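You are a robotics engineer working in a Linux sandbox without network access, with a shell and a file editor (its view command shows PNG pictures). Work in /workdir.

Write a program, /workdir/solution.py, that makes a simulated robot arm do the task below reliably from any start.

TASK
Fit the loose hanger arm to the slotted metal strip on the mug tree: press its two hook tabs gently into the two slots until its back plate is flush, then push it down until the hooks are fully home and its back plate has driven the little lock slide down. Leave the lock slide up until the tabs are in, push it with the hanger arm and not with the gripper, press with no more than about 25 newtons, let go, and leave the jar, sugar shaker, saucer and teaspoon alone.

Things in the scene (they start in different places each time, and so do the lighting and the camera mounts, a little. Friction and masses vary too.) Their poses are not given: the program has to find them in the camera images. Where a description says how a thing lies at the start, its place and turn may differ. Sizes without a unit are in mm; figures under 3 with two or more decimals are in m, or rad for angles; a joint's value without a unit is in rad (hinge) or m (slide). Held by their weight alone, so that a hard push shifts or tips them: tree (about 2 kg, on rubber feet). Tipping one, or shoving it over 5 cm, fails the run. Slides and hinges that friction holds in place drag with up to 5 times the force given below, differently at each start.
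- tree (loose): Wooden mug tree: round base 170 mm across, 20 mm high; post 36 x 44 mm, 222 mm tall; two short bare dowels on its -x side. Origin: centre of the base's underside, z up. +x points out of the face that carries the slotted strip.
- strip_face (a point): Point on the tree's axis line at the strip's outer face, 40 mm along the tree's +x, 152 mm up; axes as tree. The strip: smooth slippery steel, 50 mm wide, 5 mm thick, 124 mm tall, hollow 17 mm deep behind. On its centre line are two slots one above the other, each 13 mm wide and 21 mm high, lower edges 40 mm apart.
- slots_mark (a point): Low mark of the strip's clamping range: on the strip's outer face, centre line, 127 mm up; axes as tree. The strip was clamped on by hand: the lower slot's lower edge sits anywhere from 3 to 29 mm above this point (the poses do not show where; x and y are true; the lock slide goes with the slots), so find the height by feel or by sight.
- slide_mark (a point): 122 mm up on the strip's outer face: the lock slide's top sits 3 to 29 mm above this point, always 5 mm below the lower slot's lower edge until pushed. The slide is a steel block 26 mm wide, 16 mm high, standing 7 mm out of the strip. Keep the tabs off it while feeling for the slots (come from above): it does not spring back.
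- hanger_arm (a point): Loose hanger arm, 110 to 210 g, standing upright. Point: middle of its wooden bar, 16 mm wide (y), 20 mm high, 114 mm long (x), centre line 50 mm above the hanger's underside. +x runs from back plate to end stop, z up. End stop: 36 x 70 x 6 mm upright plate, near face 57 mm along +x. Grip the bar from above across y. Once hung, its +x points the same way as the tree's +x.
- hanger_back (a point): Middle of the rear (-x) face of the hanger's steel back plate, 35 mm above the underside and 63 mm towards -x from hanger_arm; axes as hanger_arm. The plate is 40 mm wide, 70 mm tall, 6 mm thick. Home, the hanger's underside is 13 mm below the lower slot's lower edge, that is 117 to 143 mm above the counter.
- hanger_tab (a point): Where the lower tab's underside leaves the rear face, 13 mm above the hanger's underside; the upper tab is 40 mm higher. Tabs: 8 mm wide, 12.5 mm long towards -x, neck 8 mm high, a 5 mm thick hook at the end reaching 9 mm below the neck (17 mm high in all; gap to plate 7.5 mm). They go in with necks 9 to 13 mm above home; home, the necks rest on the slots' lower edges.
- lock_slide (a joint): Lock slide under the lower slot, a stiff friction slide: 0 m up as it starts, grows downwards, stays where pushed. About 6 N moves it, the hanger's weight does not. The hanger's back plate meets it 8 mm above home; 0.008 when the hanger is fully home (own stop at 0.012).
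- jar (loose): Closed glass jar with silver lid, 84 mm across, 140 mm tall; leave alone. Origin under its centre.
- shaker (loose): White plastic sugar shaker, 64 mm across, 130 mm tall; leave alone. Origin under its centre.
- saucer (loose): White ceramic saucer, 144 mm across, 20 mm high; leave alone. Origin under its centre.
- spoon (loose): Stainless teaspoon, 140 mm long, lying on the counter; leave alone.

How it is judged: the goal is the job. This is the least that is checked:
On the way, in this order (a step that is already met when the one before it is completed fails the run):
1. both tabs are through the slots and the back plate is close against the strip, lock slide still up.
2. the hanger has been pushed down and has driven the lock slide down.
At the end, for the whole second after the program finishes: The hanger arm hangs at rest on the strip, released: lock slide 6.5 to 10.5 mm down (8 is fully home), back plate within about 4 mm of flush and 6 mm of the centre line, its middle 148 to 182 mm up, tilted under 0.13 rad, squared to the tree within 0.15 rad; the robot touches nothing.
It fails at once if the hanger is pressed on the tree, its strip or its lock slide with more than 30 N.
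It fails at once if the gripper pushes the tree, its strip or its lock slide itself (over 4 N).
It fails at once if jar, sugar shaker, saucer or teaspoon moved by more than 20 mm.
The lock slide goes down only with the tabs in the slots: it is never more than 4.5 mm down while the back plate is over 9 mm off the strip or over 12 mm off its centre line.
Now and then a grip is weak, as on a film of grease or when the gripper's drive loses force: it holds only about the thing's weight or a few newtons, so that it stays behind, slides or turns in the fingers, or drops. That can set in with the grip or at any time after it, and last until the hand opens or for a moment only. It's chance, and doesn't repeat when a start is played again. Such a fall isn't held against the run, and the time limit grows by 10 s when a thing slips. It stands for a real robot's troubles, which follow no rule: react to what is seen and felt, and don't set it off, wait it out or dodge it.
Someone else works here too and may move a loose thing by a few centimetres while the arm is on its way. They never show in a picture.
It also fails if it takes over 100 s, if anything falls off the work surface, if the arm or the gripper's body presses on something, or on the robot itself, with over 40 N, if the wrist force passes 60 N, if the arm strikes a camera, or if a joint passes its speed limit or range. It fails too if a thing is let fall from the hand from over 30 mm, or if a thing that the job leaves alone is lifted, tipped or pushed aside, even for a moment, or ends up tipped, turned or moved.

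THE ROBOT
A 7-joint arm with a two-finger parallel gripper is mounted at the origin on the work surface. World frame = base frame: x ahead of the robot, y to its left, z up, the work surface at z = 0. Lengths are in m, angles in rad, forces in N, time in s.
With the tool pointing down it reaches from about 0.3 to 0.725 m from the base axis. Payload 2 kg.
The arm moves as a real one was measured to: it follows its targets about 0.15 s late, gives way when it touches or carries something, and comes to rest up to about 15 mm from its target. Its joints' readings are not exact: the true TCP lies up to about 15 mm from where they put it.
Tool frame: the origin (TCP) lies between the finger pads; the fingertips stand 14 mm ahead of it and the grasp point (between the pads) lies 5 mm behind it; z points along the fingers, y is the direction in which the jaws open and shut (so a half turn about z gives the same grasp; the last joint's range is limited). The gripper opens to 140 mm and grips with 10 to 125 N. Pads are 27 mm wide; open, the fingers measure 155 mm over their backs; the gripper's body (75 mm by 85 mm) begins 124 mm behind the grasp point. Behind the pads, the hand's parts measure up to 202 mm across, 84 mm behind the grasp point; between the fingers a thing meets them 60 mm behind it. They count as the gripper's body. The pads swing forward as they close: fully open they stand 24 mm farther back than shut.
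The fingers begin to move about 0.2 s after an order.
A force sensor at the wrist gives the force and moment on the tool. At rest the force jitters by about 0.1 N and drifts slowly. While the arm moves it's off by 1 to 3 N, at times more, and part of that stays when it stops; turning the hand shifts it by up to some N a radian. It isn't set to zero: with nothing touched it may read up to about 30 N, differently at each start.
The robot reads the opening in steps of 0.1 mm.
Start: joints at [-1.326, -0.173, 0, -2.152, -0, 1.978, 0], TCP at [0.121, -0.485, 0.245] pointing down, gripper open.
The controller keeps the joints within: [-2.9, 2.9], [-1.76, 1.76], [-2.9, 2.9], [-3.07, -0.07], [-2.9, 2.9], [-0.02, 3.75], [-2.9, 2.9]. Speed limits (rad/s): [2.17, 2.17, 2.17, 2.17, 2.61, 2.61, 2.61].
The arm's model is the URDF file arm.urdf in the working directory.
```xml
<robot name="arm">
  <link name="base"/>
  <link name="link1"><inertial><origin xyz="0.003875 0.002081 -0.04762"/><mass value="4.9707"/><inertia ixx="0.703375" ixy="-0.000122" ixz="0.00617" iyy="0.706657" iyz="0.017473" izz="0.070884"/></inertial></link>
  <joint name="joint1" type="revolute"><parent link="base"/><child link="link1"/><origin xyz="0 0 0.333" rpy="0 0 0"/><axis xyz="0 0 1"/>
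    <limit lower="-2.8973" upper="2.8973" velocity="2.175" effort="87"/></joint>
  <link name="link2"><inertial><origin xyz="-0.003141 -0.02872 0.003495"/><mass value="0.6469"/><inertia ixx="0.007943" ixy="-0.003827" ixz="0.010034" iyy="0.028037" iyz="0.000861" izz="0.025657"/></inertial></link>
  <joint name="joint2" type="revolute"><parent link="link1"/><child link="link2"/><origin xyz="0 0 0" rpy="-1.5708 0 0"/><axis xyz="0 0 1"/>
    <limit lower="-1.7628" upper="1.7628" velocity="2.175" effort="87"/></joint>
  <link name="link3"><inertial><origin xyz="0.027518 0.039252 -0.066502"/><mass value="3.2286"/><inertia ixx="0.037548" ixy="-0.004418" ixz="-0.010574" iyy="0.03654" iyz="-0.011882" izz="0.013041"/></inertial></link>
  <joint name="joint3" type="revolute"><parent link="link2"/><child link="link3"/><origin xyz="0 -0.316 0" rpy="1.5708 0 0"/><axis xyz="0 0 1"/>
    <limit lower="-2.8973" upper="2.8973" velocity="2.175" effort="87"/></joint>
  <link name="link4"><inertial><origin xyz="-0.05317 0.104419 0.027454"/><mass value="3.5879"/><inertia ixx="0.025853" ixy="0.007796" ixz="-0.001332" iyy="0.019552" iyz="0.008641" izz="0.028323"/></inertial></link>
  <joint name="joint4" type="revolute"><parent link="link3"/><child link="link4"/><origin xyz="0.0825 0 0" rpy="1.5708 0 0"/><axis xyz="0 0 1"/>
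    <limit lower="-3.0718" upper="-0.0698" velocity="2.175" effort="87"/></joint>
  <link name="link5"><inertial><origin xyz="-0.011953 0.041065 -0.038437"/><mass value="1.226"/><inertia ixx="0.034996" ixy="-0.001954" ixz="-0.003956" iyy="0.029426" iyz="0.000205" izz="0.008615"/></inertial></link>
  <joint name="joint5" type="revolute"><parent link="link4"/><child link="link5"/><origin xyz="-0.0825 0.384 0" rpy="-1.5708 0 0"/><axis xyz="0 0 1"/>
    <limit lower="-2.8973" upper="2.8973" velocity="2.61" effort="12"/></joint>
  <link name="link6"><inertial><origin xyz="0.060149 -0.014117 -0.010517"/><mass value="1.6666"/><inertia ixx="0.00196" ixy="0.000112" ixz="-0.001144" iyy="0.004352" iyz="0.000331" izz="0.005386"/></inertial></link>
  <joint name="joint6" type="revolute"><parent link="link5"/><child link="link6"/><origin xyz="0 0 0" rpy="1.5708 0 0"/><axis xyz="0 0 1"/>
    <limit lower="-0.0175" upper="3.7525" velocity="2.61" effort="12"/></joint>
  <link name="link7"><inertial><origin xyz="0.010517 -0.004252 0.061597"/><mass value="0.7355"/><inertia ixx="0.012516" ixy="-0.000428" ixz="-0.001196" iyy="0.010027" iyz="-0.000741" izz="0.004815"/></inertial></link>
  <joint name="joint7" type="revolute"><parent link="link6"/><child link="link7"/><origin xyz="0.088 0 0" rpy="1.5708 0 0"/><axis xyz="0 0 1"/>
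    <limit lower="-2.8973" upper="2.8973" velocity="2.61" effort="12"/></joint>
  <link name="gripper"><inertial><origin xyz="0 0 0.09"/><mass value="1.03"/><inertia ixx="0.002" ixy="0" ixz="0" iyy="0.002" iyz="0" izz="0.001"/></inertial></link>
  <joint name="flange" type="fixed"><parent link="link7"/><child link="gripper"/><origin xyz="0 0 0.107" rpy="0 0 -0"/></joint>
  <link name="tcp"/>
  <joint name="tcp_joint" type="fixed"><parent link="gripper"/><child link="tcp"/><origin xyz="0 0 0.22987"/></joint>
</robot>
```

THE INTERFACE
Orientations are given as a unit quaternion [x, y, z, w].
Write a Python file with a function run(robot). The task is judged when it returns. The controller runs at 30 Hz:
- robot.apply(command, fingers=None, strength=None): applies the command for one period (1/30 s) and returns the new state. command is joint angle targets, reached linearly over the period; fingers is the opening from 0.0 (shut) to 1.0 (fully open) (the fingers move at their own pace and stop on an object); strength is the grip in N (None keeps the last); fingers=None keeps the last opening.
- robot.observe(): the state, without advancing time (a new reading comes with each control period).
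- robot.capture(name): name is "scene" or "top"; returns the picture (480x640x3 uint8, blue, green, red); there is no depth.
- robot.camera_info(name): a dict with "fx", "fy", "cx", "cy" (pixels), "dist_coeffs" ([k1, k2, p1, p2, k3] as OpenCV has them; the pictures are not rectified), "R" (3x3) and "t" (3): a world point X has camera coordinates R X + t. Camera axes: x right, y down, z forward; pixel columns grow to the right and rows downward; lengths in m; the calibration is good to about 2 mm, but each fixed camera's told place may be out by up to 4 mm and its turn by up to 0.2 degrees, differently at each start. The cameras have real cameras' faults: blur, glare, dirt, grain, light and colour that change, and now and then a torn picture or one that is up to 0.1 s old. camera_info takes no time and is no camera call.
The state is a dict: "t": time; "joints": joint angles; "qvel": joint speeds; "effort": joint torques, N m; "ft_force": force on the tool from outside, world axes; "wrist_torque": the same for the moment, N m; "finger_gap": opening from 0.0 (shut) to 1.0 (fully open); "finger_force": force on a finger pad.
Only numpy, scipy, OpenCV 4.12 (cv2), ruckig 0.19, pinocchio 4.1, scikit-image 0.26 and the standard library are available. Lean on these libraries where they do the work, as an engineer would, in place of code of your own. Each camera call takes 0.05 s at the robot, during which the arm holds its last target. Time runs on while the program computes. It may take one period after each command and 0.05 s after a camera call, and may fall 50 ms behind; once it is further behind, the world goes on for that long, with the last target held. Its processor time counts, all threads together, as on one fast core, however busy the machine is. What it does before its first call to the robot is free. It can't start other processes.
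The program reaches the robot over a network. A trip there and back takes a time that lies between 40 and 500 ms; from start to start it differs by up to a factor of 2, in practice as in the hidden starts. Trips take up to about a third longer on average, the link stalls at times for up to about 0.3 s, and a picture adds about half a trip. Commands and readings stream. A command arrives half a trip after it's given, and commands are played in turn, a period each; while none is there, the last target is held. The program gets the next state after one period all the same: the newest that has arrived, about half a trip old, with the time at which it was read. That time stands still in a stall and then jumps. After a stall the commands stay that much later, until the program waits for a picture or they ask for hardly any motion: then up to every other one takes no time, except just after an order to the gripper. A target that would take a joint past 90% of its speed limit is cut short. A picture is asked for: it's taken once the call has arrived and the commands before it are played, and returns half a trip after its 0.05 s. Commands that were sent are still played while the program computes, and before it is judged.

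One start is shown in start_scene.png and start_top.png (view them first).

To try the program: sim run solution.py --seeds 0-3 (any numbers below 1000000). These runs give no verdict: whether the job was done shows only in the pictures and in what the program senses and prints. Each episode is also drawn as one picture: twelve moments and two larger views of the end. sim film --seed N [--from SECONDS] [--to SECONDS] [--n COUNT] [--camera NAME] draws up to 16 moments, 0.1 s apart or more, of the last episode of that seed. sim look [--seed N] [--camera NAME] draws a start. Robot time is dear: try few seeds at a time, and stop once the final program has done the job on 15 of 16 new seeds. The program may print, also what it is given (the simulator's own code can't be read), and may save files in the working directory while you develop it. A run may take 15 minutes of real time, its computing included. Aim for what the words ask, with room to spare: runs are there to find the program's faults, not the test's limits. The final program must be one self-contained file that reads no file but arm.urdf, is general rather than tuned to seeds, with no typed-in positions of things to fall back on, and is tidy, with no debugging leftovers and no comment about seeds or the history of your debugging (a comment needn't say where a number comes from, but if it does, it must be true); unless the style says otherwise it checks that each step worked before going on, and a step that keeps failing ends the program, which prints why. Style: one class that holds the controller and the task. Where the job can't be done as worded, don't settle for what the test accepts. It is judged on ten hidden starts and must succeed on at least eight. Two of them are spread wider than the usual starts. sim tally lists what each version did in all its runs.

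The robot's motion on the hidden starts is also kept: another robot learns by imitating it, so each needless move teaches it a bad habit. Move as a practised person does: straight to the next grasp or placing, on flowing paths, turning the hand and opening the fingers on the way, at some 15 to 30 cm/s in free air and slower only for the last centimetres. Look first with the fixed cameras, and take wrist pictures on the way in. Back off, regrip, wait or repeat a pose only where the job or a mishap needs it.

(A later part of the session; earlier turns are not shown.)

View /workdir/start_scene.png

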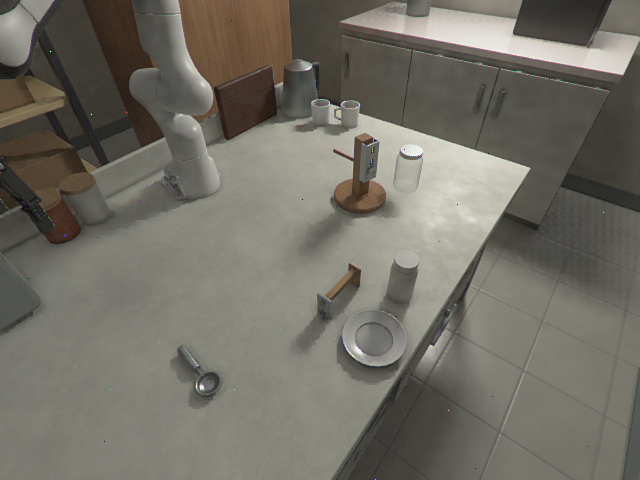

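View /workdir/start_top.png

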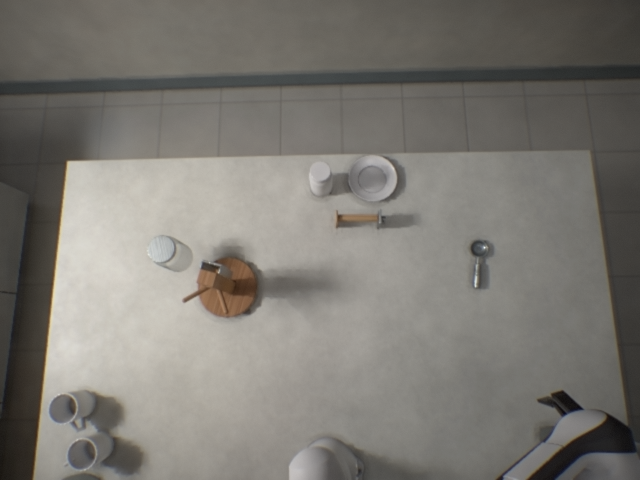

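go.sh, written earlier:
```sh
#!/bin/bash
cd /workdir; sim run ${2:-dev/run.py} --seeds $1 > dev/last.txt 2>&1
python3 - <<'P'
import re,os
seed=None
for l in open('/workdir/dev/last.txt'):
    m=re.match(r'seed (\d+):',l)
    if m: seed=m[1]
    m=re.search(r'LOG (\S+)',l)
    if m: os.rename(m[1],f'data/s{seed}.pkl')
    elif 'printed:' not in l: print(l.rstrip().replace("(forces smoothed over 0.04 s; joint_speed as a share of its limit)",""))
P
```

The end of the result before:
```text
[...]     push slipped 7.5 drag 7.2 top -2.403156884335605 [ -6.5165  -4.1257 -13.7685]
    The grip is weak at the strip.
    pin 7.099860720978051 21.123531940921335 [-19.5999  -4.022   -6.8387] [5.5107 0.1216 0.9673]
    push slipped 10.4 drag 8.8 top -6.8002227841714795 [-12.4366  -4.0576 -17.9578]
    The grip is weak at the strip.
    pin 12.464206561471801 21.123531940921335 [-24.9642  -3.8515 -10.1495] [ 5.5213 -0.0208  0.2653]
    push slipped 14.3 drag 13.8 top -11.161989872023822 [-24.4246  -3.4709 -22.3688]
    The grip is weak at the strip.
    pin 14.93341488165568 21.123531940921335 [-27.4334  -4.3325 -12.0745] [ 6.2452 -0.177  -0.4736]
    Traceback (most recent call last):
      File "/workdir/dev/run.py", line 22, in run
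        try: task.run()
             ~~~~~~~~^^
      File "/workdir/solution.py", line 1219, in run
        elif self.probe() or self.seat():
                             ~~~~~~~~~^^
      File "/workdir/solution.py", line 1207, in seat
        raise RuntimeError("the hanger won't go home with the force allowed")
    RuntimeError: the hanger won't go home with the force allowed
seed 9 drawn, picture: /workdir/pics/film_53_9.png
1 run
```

```bash
cd /workdir && OMP_NUM_THREADS=1 python3 dev/an.py 9 11 23; sim film --seed 9 --from 12 --to 22 --n 8
```

View /workdir/pics/p.png

View /workdir/pics/film_53_9.png

```text
lag 7 [[1.1, -0.06, 0.68, 1.49, 0.9, 0.89, 0.36], [-1.09, -3.15, -0.68, -0.29, -0.88, -0.69, -0.39]]
picture: /workdir/pics/part_3_9.png
```

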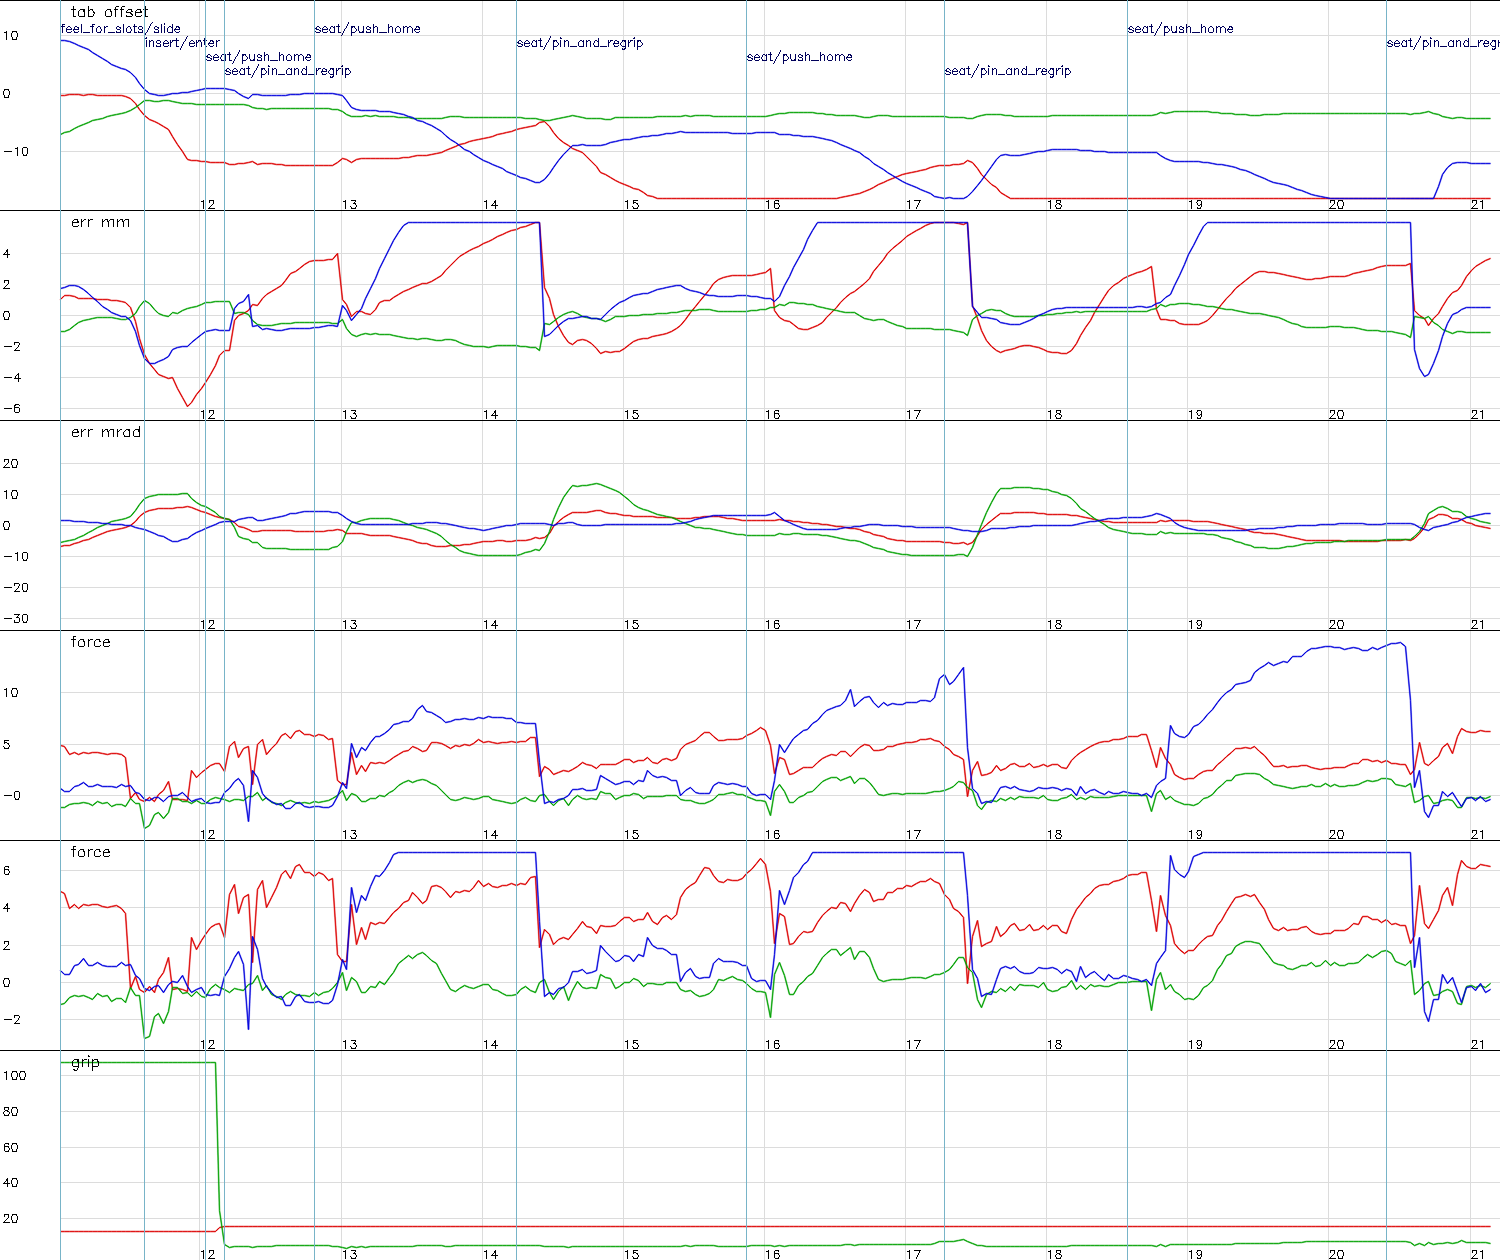

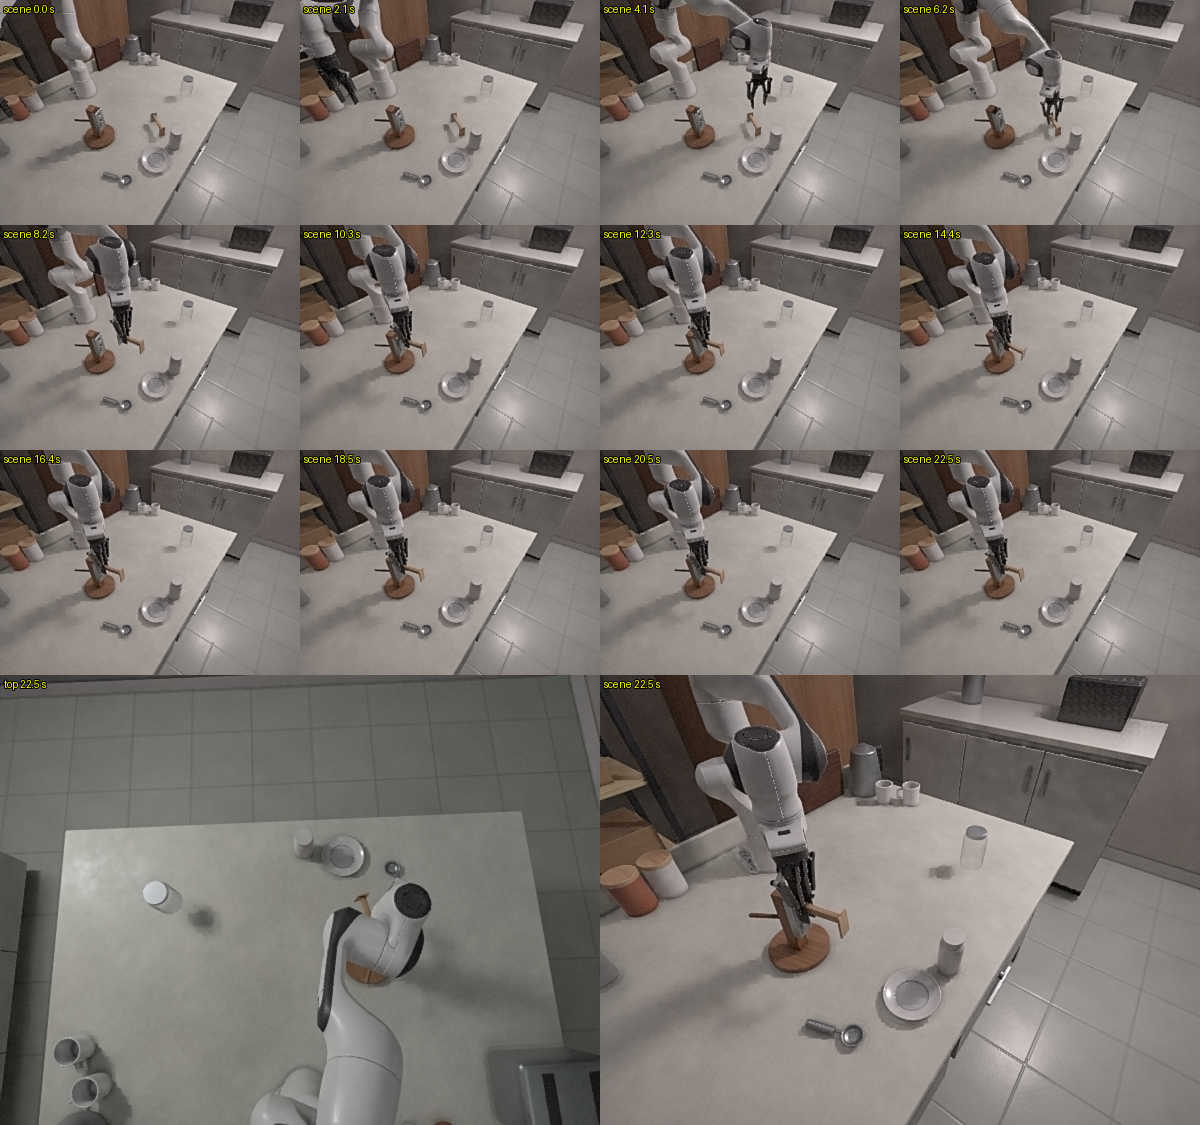

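```bash
cd /workdir && PYTHONPATH=dev python3 - <<'E'
from ed import Ed
e=Ed()
e.rep("PIN_FORCE = 6.5\n","")
e.rep('''        self.hooked = False          # whether the hooks are far enough down to hold the hanger by themselves
''','')
e.cut('    def press(self, aim','    def touch','''    def press(self, aim, velocity, lean=PRESS_FORCE, free=1):
        """One period of pressing gently on the strip while moving along it. `aim` is updated in place."""
        axes = strip_pose(self.tree)[:3, :3].T
        miss = self.felt()[0] - PRESS_FORCE
        if not self.stale:
            aim += DT * np.r_[np.clip(0.005 * (miss - np.clip(miss, -0.6, 0.6)), -0.02, 0.02), velocity]
        self.step(self.entry(aim) @ self.held, free=axes[:free], lean=-lean * axes[0])

''')
e.rep("lean=False)","lean=0.)")
e.cut('    def pin_and_regrip(self):','    def insert','''    def pin_and_regrip(self):
        """Grip anew at the strip. Returns whether the fingers hold the bar and the plate is flush.

        Until its hooks are down, a hanger that is let go tips out of the slots. So the fingers open by less
        than the back plate is wide, and move up to it so that their edges pin it to the strip.
        """
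        print("The grip has slipped at the strip; gripping again.")
        gap = -TAB_LENGTH - BAR_LENGTH / 2 - carry(self.grip, PAD_CORNERS)[:, 0].min()
        orders = dict(free=AXES, lean=-PRESS_FORCE * strip_pose(self.tree)[:3, 0])
        aim = self.offset()
        self.step(self.entry(aim) @ self.held, **orders)
        self.move(self.entry((gap, *aim[1:])) @ self.held, speed=0.1, fingers=REGRIP_OPENING, **orders)
        self.hold(0.2, **orders)
        print('pin', gap * 1e3, self.offset() * 1e3, self.felt())
        self.hold(0.2, fingers=0., **orders)
        self.hold(1., self.firm, **orders)
        print('pin', gap * 1e3, self.offset() * 1e3, self.felt())
        return self.holding() and self.offset()[0] < gap + 0.005

''')
e.rep('''        drag, waited, outcome, was_firm = PUSH_LIMIT, 0, "slipped", self.firm()
''','''        drag, waited, outcome = PUSH_LIMIT, 0, "slipped"
''')
e.rep('''            if (travel > SLIDE_TRAVEL + 0.003 or start - height > ENTRY_ABOVE_HOME + 0.006
                    or not (self.firm() if was_firm else self.holding())):
                break
            self.hooked |= travel > 0.003 and push > 5.5 and was_firm
''','''            if travel > SLIDE_TRAVEL + 0.003 or start - height > ENTRY_ABOVE_HOME + 0.006 or not self.firm():
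                break
''')
e.rep("        self.hooked = False\n","")
e.rep("if not attempt and self.hooked:",'if not attempt and outcome == "home":')
e.rep('''            if outcome != "home" and not self.hooked and self.holding():''','''            if self.holding() and (outcome == "slipped" or (outcome == "stalled" and not attempt)):''')
e.save()
E
dev/go.sh 9 dev/inject.py; OMP_NUM_THREADS=1 python3 dev/an.py 9 11 23
```

View /workdir/pics/p.png

```text
seed 9: ran (18.92 s, 1.39 s of it while the program computed)
  peaks : {'wrist_N': 17.17, 'joint_speed': 0.5}; upsets: ['hanger was moved 22 mm at 4.2 s']
    survey [ 0.3956 -0.216   0.2644  0.141 ] 0.93 [0.6184 0.0309 5.7596] 0.95
    tree check [-0.0024  0.0022  0.      0.    ] 0.91
    pregrasp 0.91 [-0.0186 -0.0091  0.    ] 0.9
    bias [-1.0055  6.8707  2.4815]
    tree check [-0.0024  0.0022  0.      0.    ] 0.92
    inhand coarse [-2.0687  2.1103] 0.81 0.0 [3 0] 0.91 0.91
    inhand [  2.6   3.4   5.4 -15.8  51.5   3.3   2.7  -0.6] [0.2 0.2 4.2 6.  4.  0.4 0.5 6.8]
    touch -1.6878496012739108 [2.1307 2.8143 3.2311] [-0.7315  1.    ]
    slide True [-1.1286  1.1141 -1.313 ] [-2.8996 -1.8685  1.5249]
    INJECT ['enter', 8, 15.85] 12.0833
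    enter [-11.6575  -1.7232   0.6127]
    push slipped -0.3 drag 24.5 top 0.7089777429045707 [-11.8856  -1.7221   0.709 ]
    The grip has slipped at the strip; gripping again.
    pin -33.68422089835922 [-30.3854  -3.3245   0.8125] [ 5.5065 -0.6324  0.4471]
    pin -33.68422089835922 [-30.3044  -3.3995   1.9568] [ 4.5967 -1.6473  1.5044]
    push home 16.9 drag 12.8 top 1.9956266950179498 [-30.0712  -3.4656  -6.9951]
    hung [ -0.1941   0.9669 -33.3065  34.5896] 0.93 0.87
    The hanger is home.
seed 9 drawn, picture: /workdir/pics/film_54_9.png
1 run
lag 7 [[1.04, -0.06, 0.69, 1.27, 0.9, 0.9, 0.37], [-1.1, -3.01, -0.67, -0.29, -0.88, -0.78, -0.39]]
```

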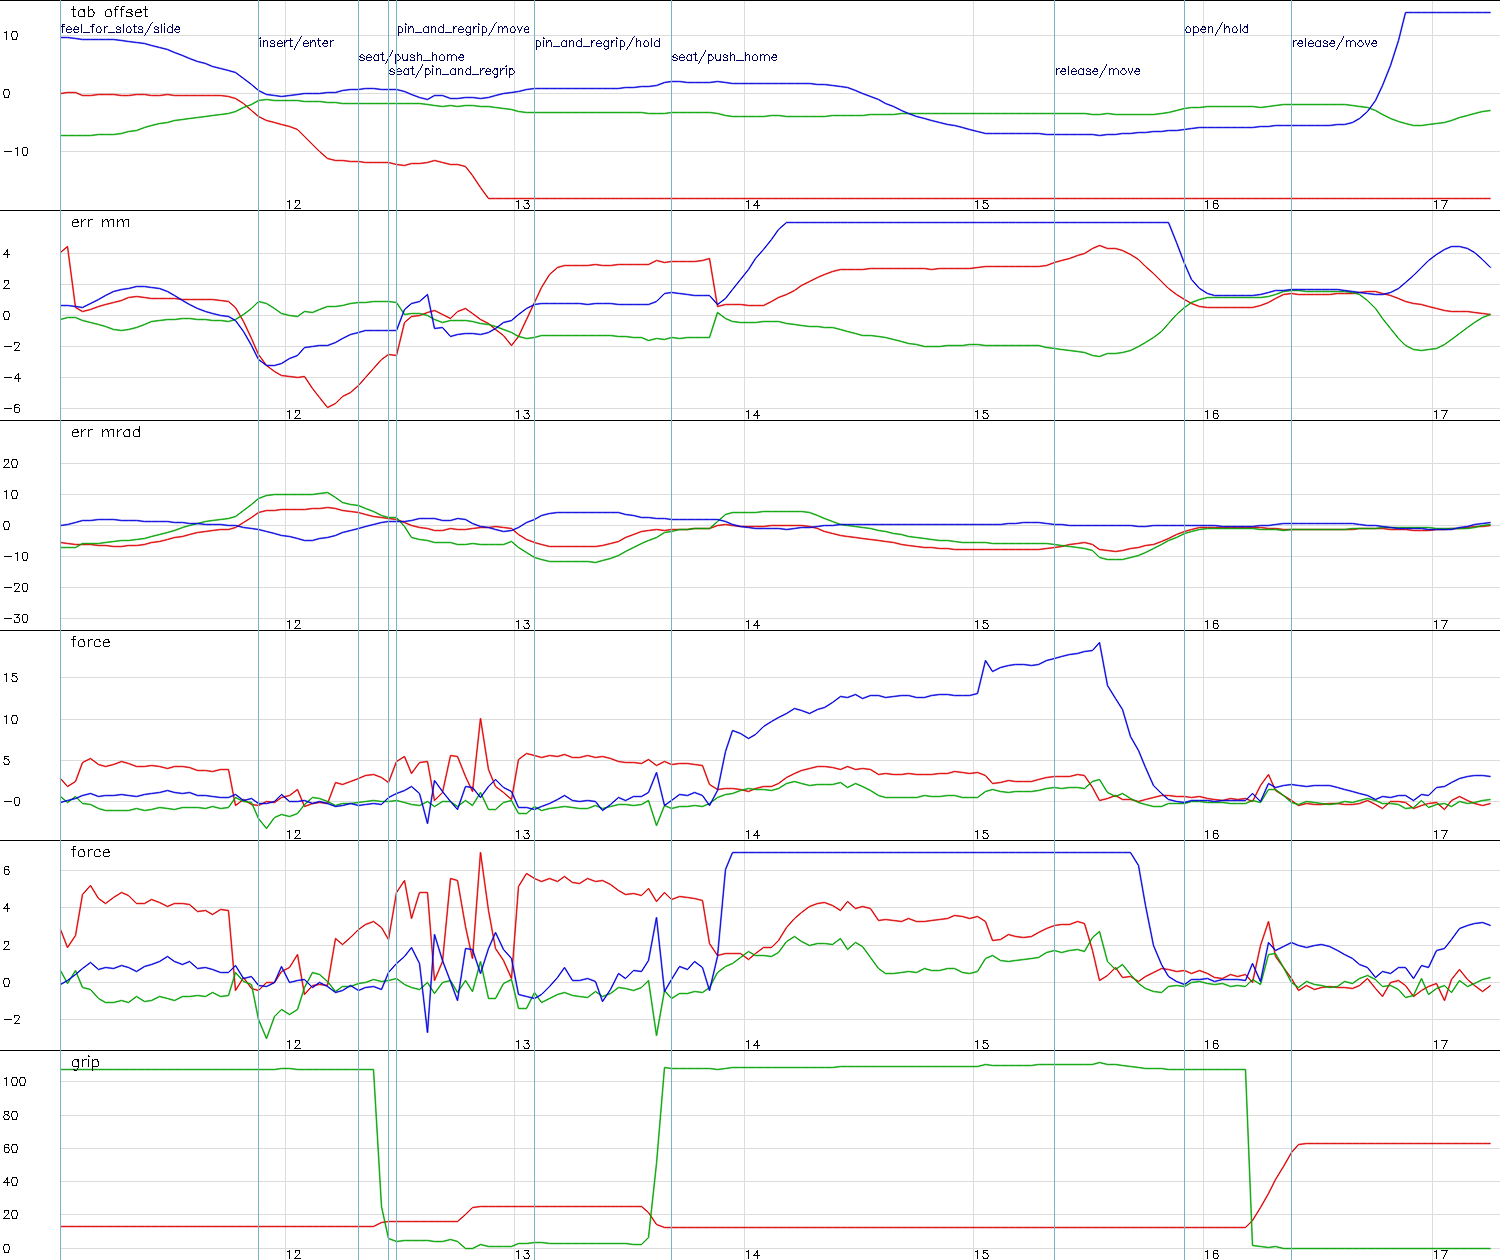

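```bash
cd /workdir && PYTHONPATH=dev python3 - <<'E'
from ed import Ed
e=Ed()
e.rep('''        T, H = poses(p)
        self.note_bias(read, T)
        if np.linalg.norm(p[5:7]) > 0.015 or abs(p[7]) > 0.1:
            self.grip = relative(poses(np.r_[p[:7], np.clip(p[7], -0.3, 0.3)])[1], T)
            return False
''','''        T, H = poses(np.r_[p[:7], np.clip(p[7], -0.3, 0.3)])
        self.note_bias(read, T)
        self.grip = relative(H, T)
        if np.linalg.norm(p[5:7]) > 0.015 or abs(p[7]) > 0.1:
            return False
''')
e.save()
E
echo '["push_home",8,15.9]' > dev/inject.json; dev/go.sh 10 dev/inject.py; echo '["bring",40,15.92]' > dev/inject.json; dev/go.sh 14 dev/inject.py;  echo '["slide",10,15.9]' > dev/inject.json; dev/go.sh 15 dev/inject.py
```

```text
seed 10: ran (19.0 s, 0.88 s of it while the program computed)
  peaks : {'wrist_N': 16.3, 'joint_speed': 0.53}
    survey [ 0.4481  0.0711 -0.3169  0.1562] 0.93 [ 0.512  -0.1677  0.5981] 0.94
    tree check [-0.0026  0.0034  0.      0.    ] 0.93
    pregrasp 0.89 [0. 0. 0.] 0.92
    bias [2.489  9.6832 0.1414]
    tree check [0. 0. 0. 0.] 0.93
    inhand coarse [-4.0786  1.7275] 0.79 0.12 [ 2 -1] 0.88 0.87
    inhand [-0.5  0.5 -0.3 -5.4 27.9 -0.1 -0.4 17.3] [0.3 0.3 5.1 5.2 4.9 0.6 0.6 7.1]
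    touch -2.052771609160273 [3.1195 2.5844 3.2311] [-0.6577  1.    ]
    slide True [-1.6673  1.1292 -1.48  ] [-2.5489  0.3079  1.1512]
    enter [-11.7899   0.456    0.4771]
    INJECT ['push_home', 8, 15.9] 12.1333
    push slipped 4.8 drag 24.5 top -2.1769760153327287 [-12.1565   0.2124  -2.9147]
    The grip has slipped at the strip; gripping again.
    pin -31.607186298910023 [-30.2807   0.2965  -2.0463] [ 6.2283 -0.4557 -1.3712]
    pin -31.607186298910023 [-29.9322   0.1107  -1.824 ] [4.2373 0.3491 1.238 ]
    push home 16.5 drag 12.1 top -1.4708944233198378 [-29.9221   0.2223 -10.2053]
    hung [ -0.0105   0.0866 -19.2012  36.3705] 0.92 0.8
    The hanger is home.
seed 10 drawn, picture: /workdir/pics/film_55_10.png
1 run
seed 14: ran (27.7 s, 1.18 s of it while the program computed)
  peaks : {'wrist_N': 16.34, 'joint_speed': 0.44}
    survey [ 0.6007 -0.1971  0.322   0.1471] 0.9 [0.6252 0.2634 2.0199] 0.91
    tree check [0. 0. 0. 0.] 0.87
    pregrasp 0.9 [0. 0. 0.] 0.9
    bias [-1.2886  4.8484  2.3327]
    INJECT ['bring', 40, 15.92] 8.8917
    The grip has gone weak on the way.
    tree check [-0.0018  0.0021  0.      0.    ] 0.87
    pregrasp 0.9 [0. 0. 0.] 0.91
    bias [-1.2446  4.9454  2.3948]
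    tree check [0. 0. 0. 0.] 0.86
    inhand coarse [3.0718 2.3396] 0.79 0.0 [-3 -3] 0.87 0.87
    inhand [-5.3  6.  10.9 -7.1 23.4 -5.4  6.2 34.2] [0.2 0.3 5.5 5.7 5.1 0.4 0.7 6.8]
    touch 0.4719385354800404 [1.3094 2.794  3.2311] [-0.7251  1.    ]
    slide True [ 0.2041 -0.1574  0.1871] [-3.2552  1.0174 -1.9125]
    enter [-12.5076   2.1     -2.3714]
    push home 16.7 drag 12.7 top -4.174235258847834 [-12.026    2.4342 -13.4859]
    hung [  1.2261   0.9621 -13.2588  41.4557] 0.88 0.9
    The hanger is home.
seed 14 drawn, picture: /workdir/pics/film_56_14.png
1 run
seed 15: ran (31.57 s, 1.38 s of it while the program computed)
  peaks : {'wrist_N': 19.26, 'joint_speed': 0.45}
    survey [ 0.4495  0.098  -0.3996  0.1557] 0.91 [ 0.4858 -0.2426  4.0143] 0.94
    tree check [0. 0. 0. 0.] 0.91
    pregrasp 0.88 [0. 0. 0.] 0.92
    bias [ 1.8237  6.9595 -0.0917]
    tree check [0. 0. 0. 0.] 0.91
    inhand coarse [-4.2074  1.8761] 0.84 0.0 [1 0] 0.88 0.88
    inhand [-3.3  0.9  4.8 -7.8 29.8 -3.7  0.1 11.4] [0.4 0.5 5.7 5.1 5.3 0.7 0.6 8.3]
    touch -1.0316816719966038 [3.4549 2.6002 3.2311] [-0.6628  1.    ]
    INJECT ['slide', 10, 15.9] 10.9917
    slide False [-0.8681  0.5435 -0.7068] [-0.1714 -3.0408  3.7916]
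    The tabs didn't go in.
    tree check [0. 0. 0. 0.] 0.91
    pregrasp 0.9 [-0.004   0.0007  0.    ] 0.92
    bias [ 1.3663  7.1898 -0.0411]
    tree check [0. 0. 0. 0.] 0.91
    inhand coarse [-4.2515  1.8931] 0.85 0.0 [2 1] 0.88 0.88
    inhand [ 0.3 -0.2 -0.5 -8.8 18.9  0.6  0.9 11.7] [0.4 0.4 5.8 5.4 5.1 0.7 0.7 8.7]
    touch -0.7769877272389286 [3.4539 2.601  3.2311] [-0.6631  1.    ]
    slide True [-0.6537  0.4096 -0.5324] [-2.2254  0.7015  1.3029]
    enter [-12.56     1.0038   0.6175]
    push home 17.9 drag 13.9 top -1.9011514106630176 [-12.6306   0.557  -11.2773]
    hung [  0.2743  -0.7646 -16.8735  44.3174] 0.92 0.77
    The hanger is home.
seed 15 drawn, picture: /workdir/pics/film_57_15.png
1 run
```

```bash
cd /workdir && cat > dev/err.py <<'E'
import sys,json; sys.path.insert(0,'/workdir/dev')
import run as R, numpy as np
S=R.S
E=json.load(open('/workdir/dev/err.json'))
class P(S.HangerFitter):
    def check_in_hand(s):
        r=super().check_in_hand(); s.felt_shift=s.felt_shift+np.array(E['shift'])*1e-3; return r
    def bring(s):
        if not hasattr(s,'did'): s.did=1; s.tree=s.tree+np.array(E['tree'])
        return super().bring()
def run(robot): R.run(robot,P)
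E
echo '{"shift":[0,5,0],"tree":[0.015,0.025,0.1,0]}' > dev/err.json; dev/go.sh 16 dev/err.py;  echo '{"shift":[0,-4,-7],"tree":[0,0,0,0]}' > dev/err.json; dev/go.sh 19 dev/err.py;  echo '{"shift":[0,0,8],"tree":[0,0,0,0]}' > dev/err.json; dev/go.sh 20 dev/err.py
```

```text
seed 16: ran (28.65 s, 1.42 s of it while the program computed)
  peaks : {'wrist_N': 24.62, 'joint_speed': 0.46}; upsets: ['hanger was moved 20 mm at 4.0 s']
    survey [ 0.5665 -0.1363 -0.1299  0.1515] 0.92 [0.6783 0.2114 0.5236] 0.92
    tree check [-0.002   0.0024  0.      0.    ] 0.92
    pregrasp 0.97 [ 0.02  -0.002  0.   ] 0.91
    bias [2.6646 1.834  0.6928]
    tree check [-0.0202 -0.0215  0.      0.    ] 0.88
    The tree has been moved. [-0.0151 -0.0249 -0.0954 -0.    ]
    inhand coarse [3.4377 5.6462] 0.82 0.0 [ 1 -1] 0.92 0.92
    inhand [  2.8   8.1   2.6 -13.5  20.4   0.2   2.8  20.9] [0.2 0.3 5.1 5.2 4.5 0.5 0.6 6.6]
    touch -0.26892709682402316 [2.0407 2.5315 3.2311] [-0.6405  1.    ]
    slide True [-0.1746  0.1542 -0.2076] [-2.2953 -6.5401 -1.2239]
    enter [-12.4391  -7.351   -0.0804]
    push home 16.8 drag 12.7 top -3.4149719030665686 [-12.3795  -7.8985 -12.3713]
    hung [ 0.0108  6.0932 10.01   62.4593] 0.94 0.84
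    The push didn't get it home (home, 6 mm short); gripping again.
    push stalled 24.3 drag 24.5 top -4.689915899739553 [-12.5755  -0.1119  -6.4106]
    hung [ 1.565   2.1075 -7.0388 51.7193] 0.95 0.84
    The hanger is home.
seed 16 drawn, picture: /workdir/pics/film_58_16.png
1 run
seed 19: ran (19.99 s, 0.99 s of it while the program computed)
  peaks : {'wrist_N': 17.15, 'joint_speed': 0.43}
    survey [ 0.4826 -0.1016 -0.3772  0.1547] 0.91 [0.4496 0.1128 1.9199] 0.93
    tree check [-0.0025  0.0026  0.      0.    ] 0.93
    pregrasp 0.89 [0. 0. 0.] 0.93
    bias [-1.1213  4.6773  2.1404]
    tree check [-0.0025  0.0026  0.      0.    ] 0.93
    inhand coarse [-2.2883  5.7429] 0.81 0.12 [-1 -3] 0.9 0.88
    inhand [-6.3  7.7  3.   2.9 12.4 -5.4  0.3 25.5] [0.3 0.3 4.7 4.6 3.5 0.6 0.7 7.4]
    touch -0.47847523842524387 [2.9585 1.7545 3.2311] [-0.3678  1.    ]
    slide True [-0.3806  0.1505 -0.3528] [-3.6459  4.6345  7.2599]
    enter [-12.6265   4.3836   6.9977]
    push home 17.3 drag 13.1 top 5.31860085573015 [-12.1433   5.4069  -3.8871]
    hung [  0.5727   0.0287 -19.3464  49.373 ] 0.28 0.19
    The hanger is home.
seed 19 drawn, picture: /workdir/pics/film_59_19.png
1 run
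seed 20: ran (26.13 s, 1.12 s of it while the program computed)
  peaks : {'wrist_N': 16.56, 'joint_speed': 0.49}; upsets: ['hanger was moved 26 mm at 3.4 s']
    survey [ 0.5352 -0.1592  0.0207  0.1434] 0.94 [0.5116 0.1032 1.1217] 0.93
    tree check [-0.002   0.0024  0.      0.    ] 0.91
    pregrasp 0.89 [-0.0219  0.0168  0.    ] 0.86
    bias [2.5905 1.4275 0.0442]
    tree check [-0.002   0.0024  0.      0.    ] 0.92
    inhand coarse [-1.4104  5.5203] 0.82 0.0 [2 1] 0.78 0.78
    inhand [  3.3   5.1   6.5 -11.5   7.7   1.7   0.8  10.1] [0.2 0.3 5.  5.8 5.1 0.5 0.7 6.9]
    touch -1.0937398397094233 [1.8715 2.4668 3.2311] [-0.6193  1.    ]
    slide True [-0.6659  0.5885 -0.8192] [-2.2236 -1.2353 -8.0857]
    enter [-11.8603  -1.3135  -8.7569]
    push home 16.6 drag 12.5 top -10.193167943564191 [-12.2025  -1.2016 -19.3613]
    hung [ 1.2675  1.032  -0.2978 50.794 ] 0.92 0.88
    The hanger is home.
seed 20 drawn, picture: /workdir/pics/film_60_20.png
1 run
```

```bash
cd /workdir && cat > dev/h.py <<'E'
import sys; sys.path.insert(0,'/workdir/dev')
from an import *
ims=[]
for s in sys.argv[1:]:
    d=load(s)
    for f in d['fits']:
        p=d['pics'][f['pic']]
        if p['by']=='check_hung':
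            r=f['roi']; c=np.array([r[0]+r[2],r[1]+r[3]])/2; print(s,f['p']*1e3,np.sqrt(np.diag(f['cov']))*1e3,p['vars']['felt_shift']*1e3)
            ims+=[overlay(view(d,f['pic']),f['bodies'],c,90,5,l) for l in(0,1)]
sheet(ims,4)
E
OMP_NUM_THREADS=1 python3 dev/h.py 16 19 20
```

View /workdir/pics/z.png

```text
16 [ 0.0108  6.0932 10.01   62.4593] [0.3667 0.6253 3.3534 4.8004] [-1.9689 -2.7442 -0.6226]
16 [ 1.565   2.1075 -7.0388 51.7193] [0.4871 0.7014 3.9437 4.8608] [-1.9689 -2.7442 -0.6226]
19 [  0.5727   0.0287 -19.3464  49.373 ] [0.3212 0.5873 3.8121 4.697 ] [-2.1785  1.5574  0.9658]
20 [ 1.2675  1.032  -0.2978 50.794 ] [0.469  0.6953 4.014  4.7351] [-2.7937 -0.6131 -0.0123]
```

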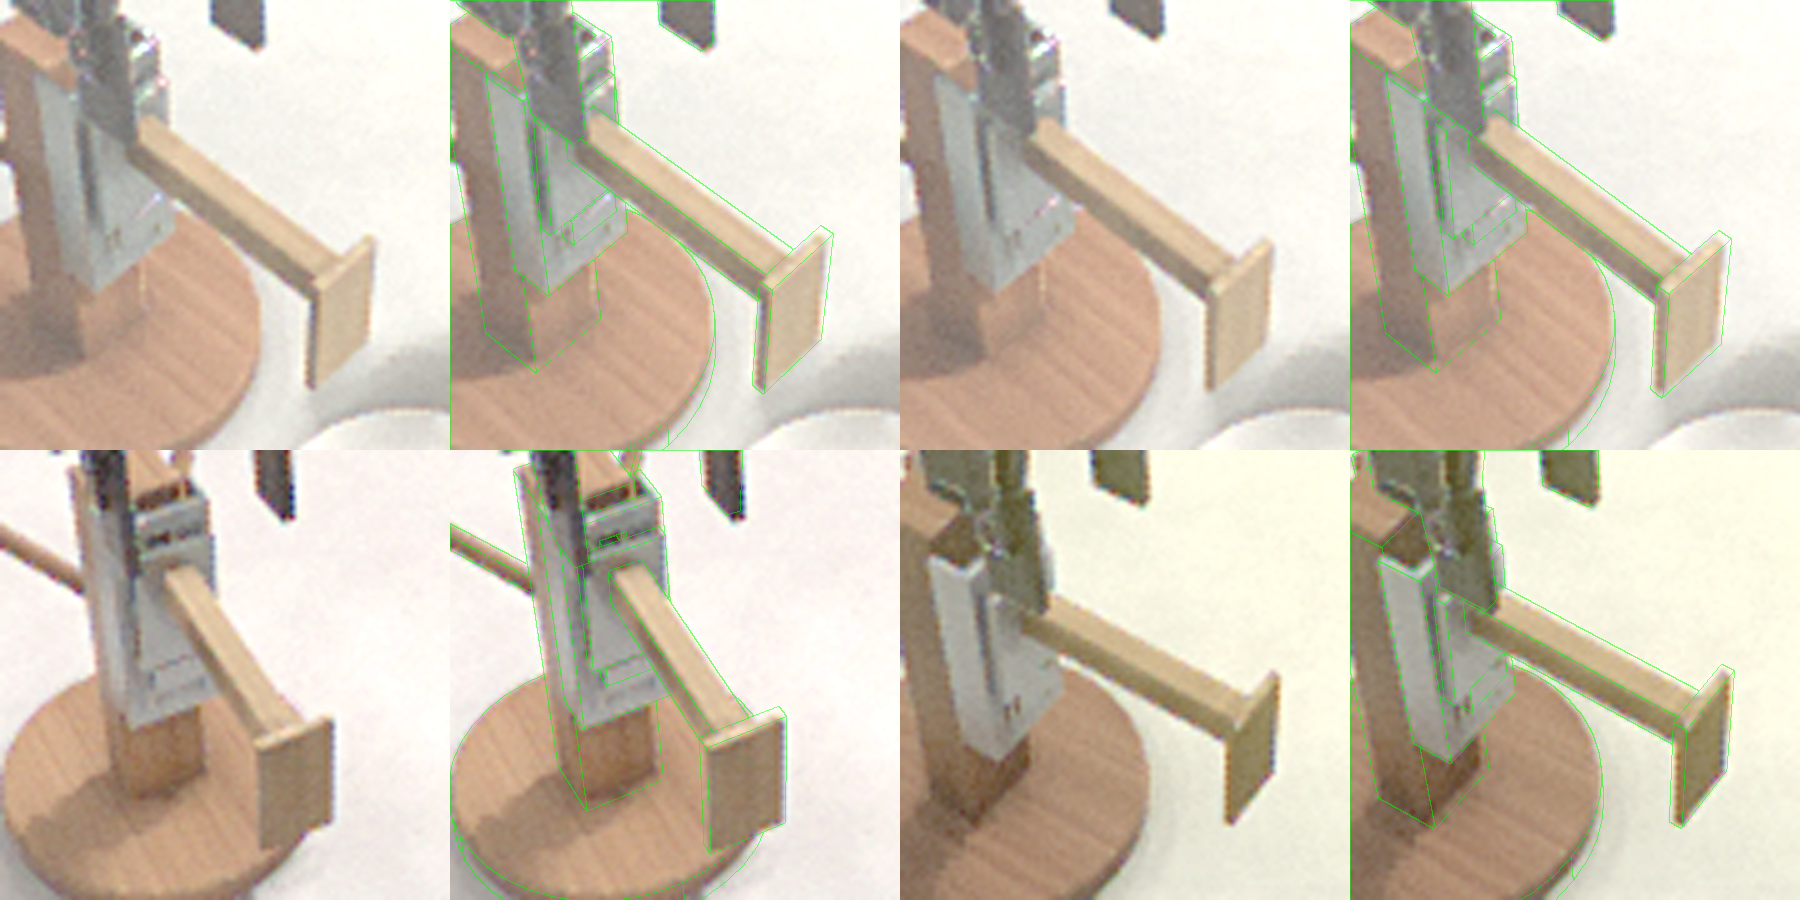

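```bash
cd /workdir && cat > dev/h2.py <<'E'
import sys,glob,time; sys.path.insert(0,'/workdir/dev')
from an import *
for s in sorted(int(f[6:-4]) for f in glob.glob('data/s*.pkl')):
    d=load(s)
    for i,p in enumerate(d['pics']):
        if p['by']=='check_hung':
            V=p['vars']; read=fk(p['state']['joints']); tree=V['tree']; out=[]
            for j in (i,0):
                v=view(d,j)
                hand=S.hand_bodies(v,S.nudged(read,S.pose(yaw=S.azimuth(read[:3,3]))[:3,:3]@V['bias']),S.finger_shape(p['state']['finger_gap']*.14)) if j else []
                trees=S.tree_bodies(v,tree)
                def hanging(p):
                    return [(S.HANGER,S.strip_pose(tree)@S.pose((0,p[0],p[1]-.013),p[2],p[3])@S.pose((S.BACK,0,S.BAR_HEIGHT)))]
                start=np.array([0,0,0,.045]); roi=S.window(v,hanging(start),9)
                q,_=S.fit(v,lambda p:trees+hanging(p)+S.ignored(hand),start,[.001,.003,.02,.01],[1e-3,1e-3,.02,.02],[2,1,1,0],roi)
                out+=[round(S.misfit(v,trees+hand,roi)-S.misfit(v,trees+hanging(q)+hand,roi),2),(q*1e3).round(1)]
            print(s,*out[:3])
            break
E
OMP_NUM_THREADS=1 python3 dev/h2.py
```

```text
1 1.08 [ -0.2   0.7 -38.   25.4] -0.0
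2 1.15 [ -1.3   1.7 -17.5  32.5] -0.12
3 1.21 [-0.9  6.2 -0.5 37.7] -0.01
4 1.11 [ 0.2  1.   1.9 37.8] -0.3
5 0.66 [ 0.2  2.1  9.3 43.8] -0.45
6 1.04 [ -0.1   0.8 -16.2  29.5] -0.16
8 1.18 [  0.    4.1 -19.9  43.5] 0.05
9 1.04 [ -1.    2.3 -46.   21.3] -0.27
10 1.2 [ -1.4   1.8 -18.2  31.9] -0.38
11 -0.29 [-0.6  0.1  2.7 41.6] -0.35
12 0.7 [ 1.3  1.7 16.6 45.8] -0.38
13 0.82 [ -0.6   3.3 -11.7  45.5] -0.79
14 0.72 [  0.9   3.1 -17.3  36.5] -0.02
15 0.96 [ -0.2   1.3 -17.2  40.1] -0.2
16 1.06 [ -0.7   3.1 -12.3  40.6] -0.18
17 -0.07 [-0.1  0.1  9.  48.2] -0.08
18 0.63 [ 0.9  5.5  4.9 49.9] -0.41
19 0.81 [  0.6   3.2 -13.6  47.5] -0.5
20 1.1 [  0.3   2.  -16.   33. ] -0.08
24 0.93 [-0.1  1.6 -3.7 31.6] -0.06
25 1.35 [ -1.4   1.9 -49.1  35.5] -0.19
```

```bash
cd /workdir && PYTHONPATH=dev python3 - <<'E'
from ed import Ed
import re
e=Ed()
e.cut('    def check_hung(self):','    # ------------------------------------------------------------ picking','''    def check_hung(self):
        """Whether the picture is explained much better with the hanger on the strip than without it."""
        view, read = self.look(), self.tool()
        hand = hand_bodies(view, nudged(read, self.bias_at(read)), finger_shape(self.gap()))
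        trees = tree_bodies(view, self.tree)

        def hanging(p):
            """The hanger at (aside, height, yaw) from home, leaning out from its plate's lower edge by a pitch."""
            edge = pose((0, p[0], p[1] + HOME_ABOVE_SLOT - BAR_HEIGHT), p[2], p[3])
            return [(HANGER, strip_pose(self.tree) @ edge @ pose((BACK, 0, BAR_HEIGHT)))]

        start = np.array([0, 0, 0, 0.045])
        roi = window(view, hanging(start), 9)
        p, _ = fit(view, lambda p: trees + hanging(p) + ignored(hand), start, [0.001, 0.003, 0.02, 0.01],
                   [MM, MM, 0.02, 0.02], [2, 1, 1, 0], roi)
        return misfit(view, trees + hanging(p) + hand, roi) < misfit(view, trees + hand, roi) - 0.3

''')
e.cut('    def push_home(self):','    def release','''    def push_home(self):
        """Push down until the force rises at the end of the slide's travel.

        Returns "home", "stalled" or "slipped", and how far the hand went down after meeting the slide.
        """
        aim = self.offset()
        start = top = aim[2]
        drag, waited = PUSH_LIMIT, 0
        for _ in range(round(6 / DT)):
            push, height = self.felt()[2], self.offset()[2]
            if push < 3 and drag == PUSH_LIMIT:
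                top = height
            travel = top - height
            if 0.002 < travel < 0.006:
                drag = push
            limit = min(drag + 7, PUSH_LIMIT)
            waited += push > limit - 1.5
            if travel > SLIDE_TRAVEL + 0.003 or start - height > ENTRY_ABOVE_HOME + 0.006 or not self.firm():
                return "slipped", travel
            if travel > SLIDE_TRAVEL - MM and (push > drag + 4 or waited > 0.3 / DT):
                return "home", travel
            if waited > 1 / DT:
                break
            self.press(aim, (self.yielding()[0], -np.clip(0.0018 * (limit - push), -0.02, 0.02)), free=3)
        return "stalled", travel

''')
e.cut('    def seat(self):','def run(robot)','''    def seat(self):
        """Push the hanger home, let go and look at the result."""
        pushed = 0.
        for _ in range(TRIES):
            outcome, travel = self.push_home()
            pushed += travel
            if outcome == "home" or (outcome == "stalled" and pushed > SLIDE_TRAVEL / 2):
                break
            print(f"The push {outcome} after {travel / MM:.1f} mm.")
            if not self.pin_and_regrip():
                raise RuntimeError("the hanger was lost at the strip")
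        else:
            raise RuntimeError("the hanger won't go home with the force allowed")
        self.release()
        if not (self.check_hung() or self.check_hung()):
            raise RuntimeError("the hanger was pushed home but isn't seen on the strip")
        print(f"The hanger is home: pushed {pushed / MM:.1f} mm to the stop and seen hanging.")

    def run(self):
        self.survey()
        for _ in range(2 * TRIES):
            if not self.pick():
                continue
            if self.bring() and self.insert():
                self.seat()
                return
            self.put_back()
        raise RuntimeError("the hanger couldn't be brought into the slots")


''')
e.rep('print("The grip has slipped at the strip; gripping again.")','print("Gripping again at the strip.")')
e.rep('print("The tree has been moved.", tree - self.tree)','print("The tree has been moved.")')
open('dev/v_prints.py','w').write(e.s)
e.s=re.sub(r"^ +print\('.*\n","",e.s,flags=re.M)
e.save()
E
grep -n "print(" solution.py; awk 'length>120{print FILENAME": "FNR}' solution.py; python3 -m pyflakes solution.py 2>&1 | head; for w in $(grep -oE '^(def [a-z_]+|[A-Z_]+ =|    def [a-z_]+)' solution.py | sed 's/def //;s/ =//'); do c=$(grep -cw $w solution.py); [ $c -lt 2 ] && echo unused $w; done; OMP_NUM_THREADS=1 timeout 900 python3 dev/plan.py | tail -15
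```

```bash
cd /workdir && cat dev/plan.py
```

```text
802:                print("The tree has been moved.")
949:            print("The hanger isn't where it was.")
956:            print("The fingers met something on the way down.")
963:            print("The fingers didn't get hold of the bar.")
980:                print("The hanger met something." if self.firm() else "The grip has gone weak on the way.")
982:            print("The grip is weak; gripping again.")
989:            print("The hanger has slipped in the fingers.")
1092:        print("Gripping again at the strip.")
1117:            print("The tabs didn't go in.")
1166:            print(f"The push {outcome} after {travel / MM:.1f} mm.")
1174:        print(f"The hanger is home: pushed {pushed / MM:.1f} mm to the stop and seen hanging.")
1192:        print(f"Giving up: {reason}.")
solution.py: 745
unused __init__
k ta tb vcmd vref q7 q3 q4max -q4min -clear err H tilt flip
[[149.5     4.5     3.133   0.664   0.505   2.541   0.     -1.43    2.453  -0.036   2.541   0.215   0.      1.   ]
 [269.1     5.67    3.733   1.016   0.595   2.792   0.     -1.106   2.676  -0.036   2.792   0.215   0.174   1.   ]
 [299.      6.333   4.433   2.619   0.7     2.889   0.     -0.941   2.85   -0.018   2.889   0.335   0.296   1.   ]]
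[45.     4.833  1.833  2.619  0.507  0.255  0.    -1.393  2.62  -0.036  0.255  0.215  0.     1.   ]
[74.     4.667  3.267  2.106  0.7    2.792  0.    -0.957  2.403 -0.03   2.792  0.215  0.125  0.992]
[76.     3.767  4.2    1.157  0.633  2.889  0.    -1.258  2.468 -0.036  2.889  0.215  0.247  0.969]
[ 0.     5.     3.3    0.81   0.589  2.79   0.    -1.012  2.525 -0.036  2.79   0.215  0.     1.   ]
[206.      4.      3.      0.979   0.574   2.545   0.     -0.941   2.172  -0.019   2.545   0.215   0.     -1.   ]
[280.      5.333   2.933   1.055   0.623   2.829   0.     -0.984   2.355  -0.018   2.829   0.215   0.199   0.98 ]
[76.     3.767  4.2    1.157  0.633  2.889  0.    -1.258  2.468 -0.036  2.889  0.215  0.247  0.969]
```

```text
import sys; sys.path.insert(0,'/workdir/dev')
from fake import *
from multiprocessing import Pool
def one(k):
    g=np.random.default_rng(k); r=Fake(0); t=r.task=S.HangerFitter(r); t.update_trim=lambda f:0
    while 1:
        t.tree=np.array([g.uniform(.36,.65),g.uniform(-.32,.32),g.uniform(-.6,.6),g.uniform(.13,.156)]); t.hanger=np.array([g.uniform(.38,.7),g.uniform(-.33,.33),0])
        t.hanger[2]=S.azimuth(t.hanger)+(g.uniform(-3.14,3.14) if k%2 else np.pi+g.uniform(-.4,.4))
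        if np.hypot(*(t.tree-np.r_[t.hanger,0])[:2])>.185 and np.hypot(*t.tree[:2])<.69 and np.hypot(*t.hanger[:2])<.73: break
    G=t.choose_grip(); p1=t.route(S.nudged(t.grasp_pose(G),(0,0,.065)),S.HAND_POINTS); t.follow(p1); t.move(t.grasp_pose(G),speed=.15); ta=r.t
    out=np.vstack([S.HAND_POINTS,S.carry(np.linalg.inv(G),S.HANGER_POINTS)]); n=len(r.qs); p2=t.route(t.hover()@G,out); t.follow(p2)
    Q=np.array(r.qs); tp=S.carry(S.pose((*t.tree[:2],0),t.tree[2]),S.TREE_POINTS)
    cl=min(S.cdist(S.carry(fk(q),out if i>=n else S.HAND_POINTS),tp).min() for i,q in enumerate(Q))
    return [k,ta,r.t-ta,(np.abs(np.diff(r.cs,axis=0))*30/M.velocityLimit).max(),(np.abs(np.diff(Q,axis=0))*30/M.velocityLimit).max(),np.abs(Q[:,6]).max(),np.abs(Q[:,2]).max(),Q[:,3].max(),-Q[:,3].min(),-cl,max(abs(Q[-1,6]),abs(Q[n-1,6])),p2[0][:,2].max(),G[0,2],G[0,0]]
with Pool(4) as P: R=np.array(P.map(one,range(300)))
print('k ta tb vcmd vref q7 q3 q4max -q4min -clear err H tilt flip')
print(np.percentile(R,[50,90,100],axis=0).round(3))
for c in(3,4,5,6,7,9,10): print(R[R[:,c].argmax()].round(3))
```

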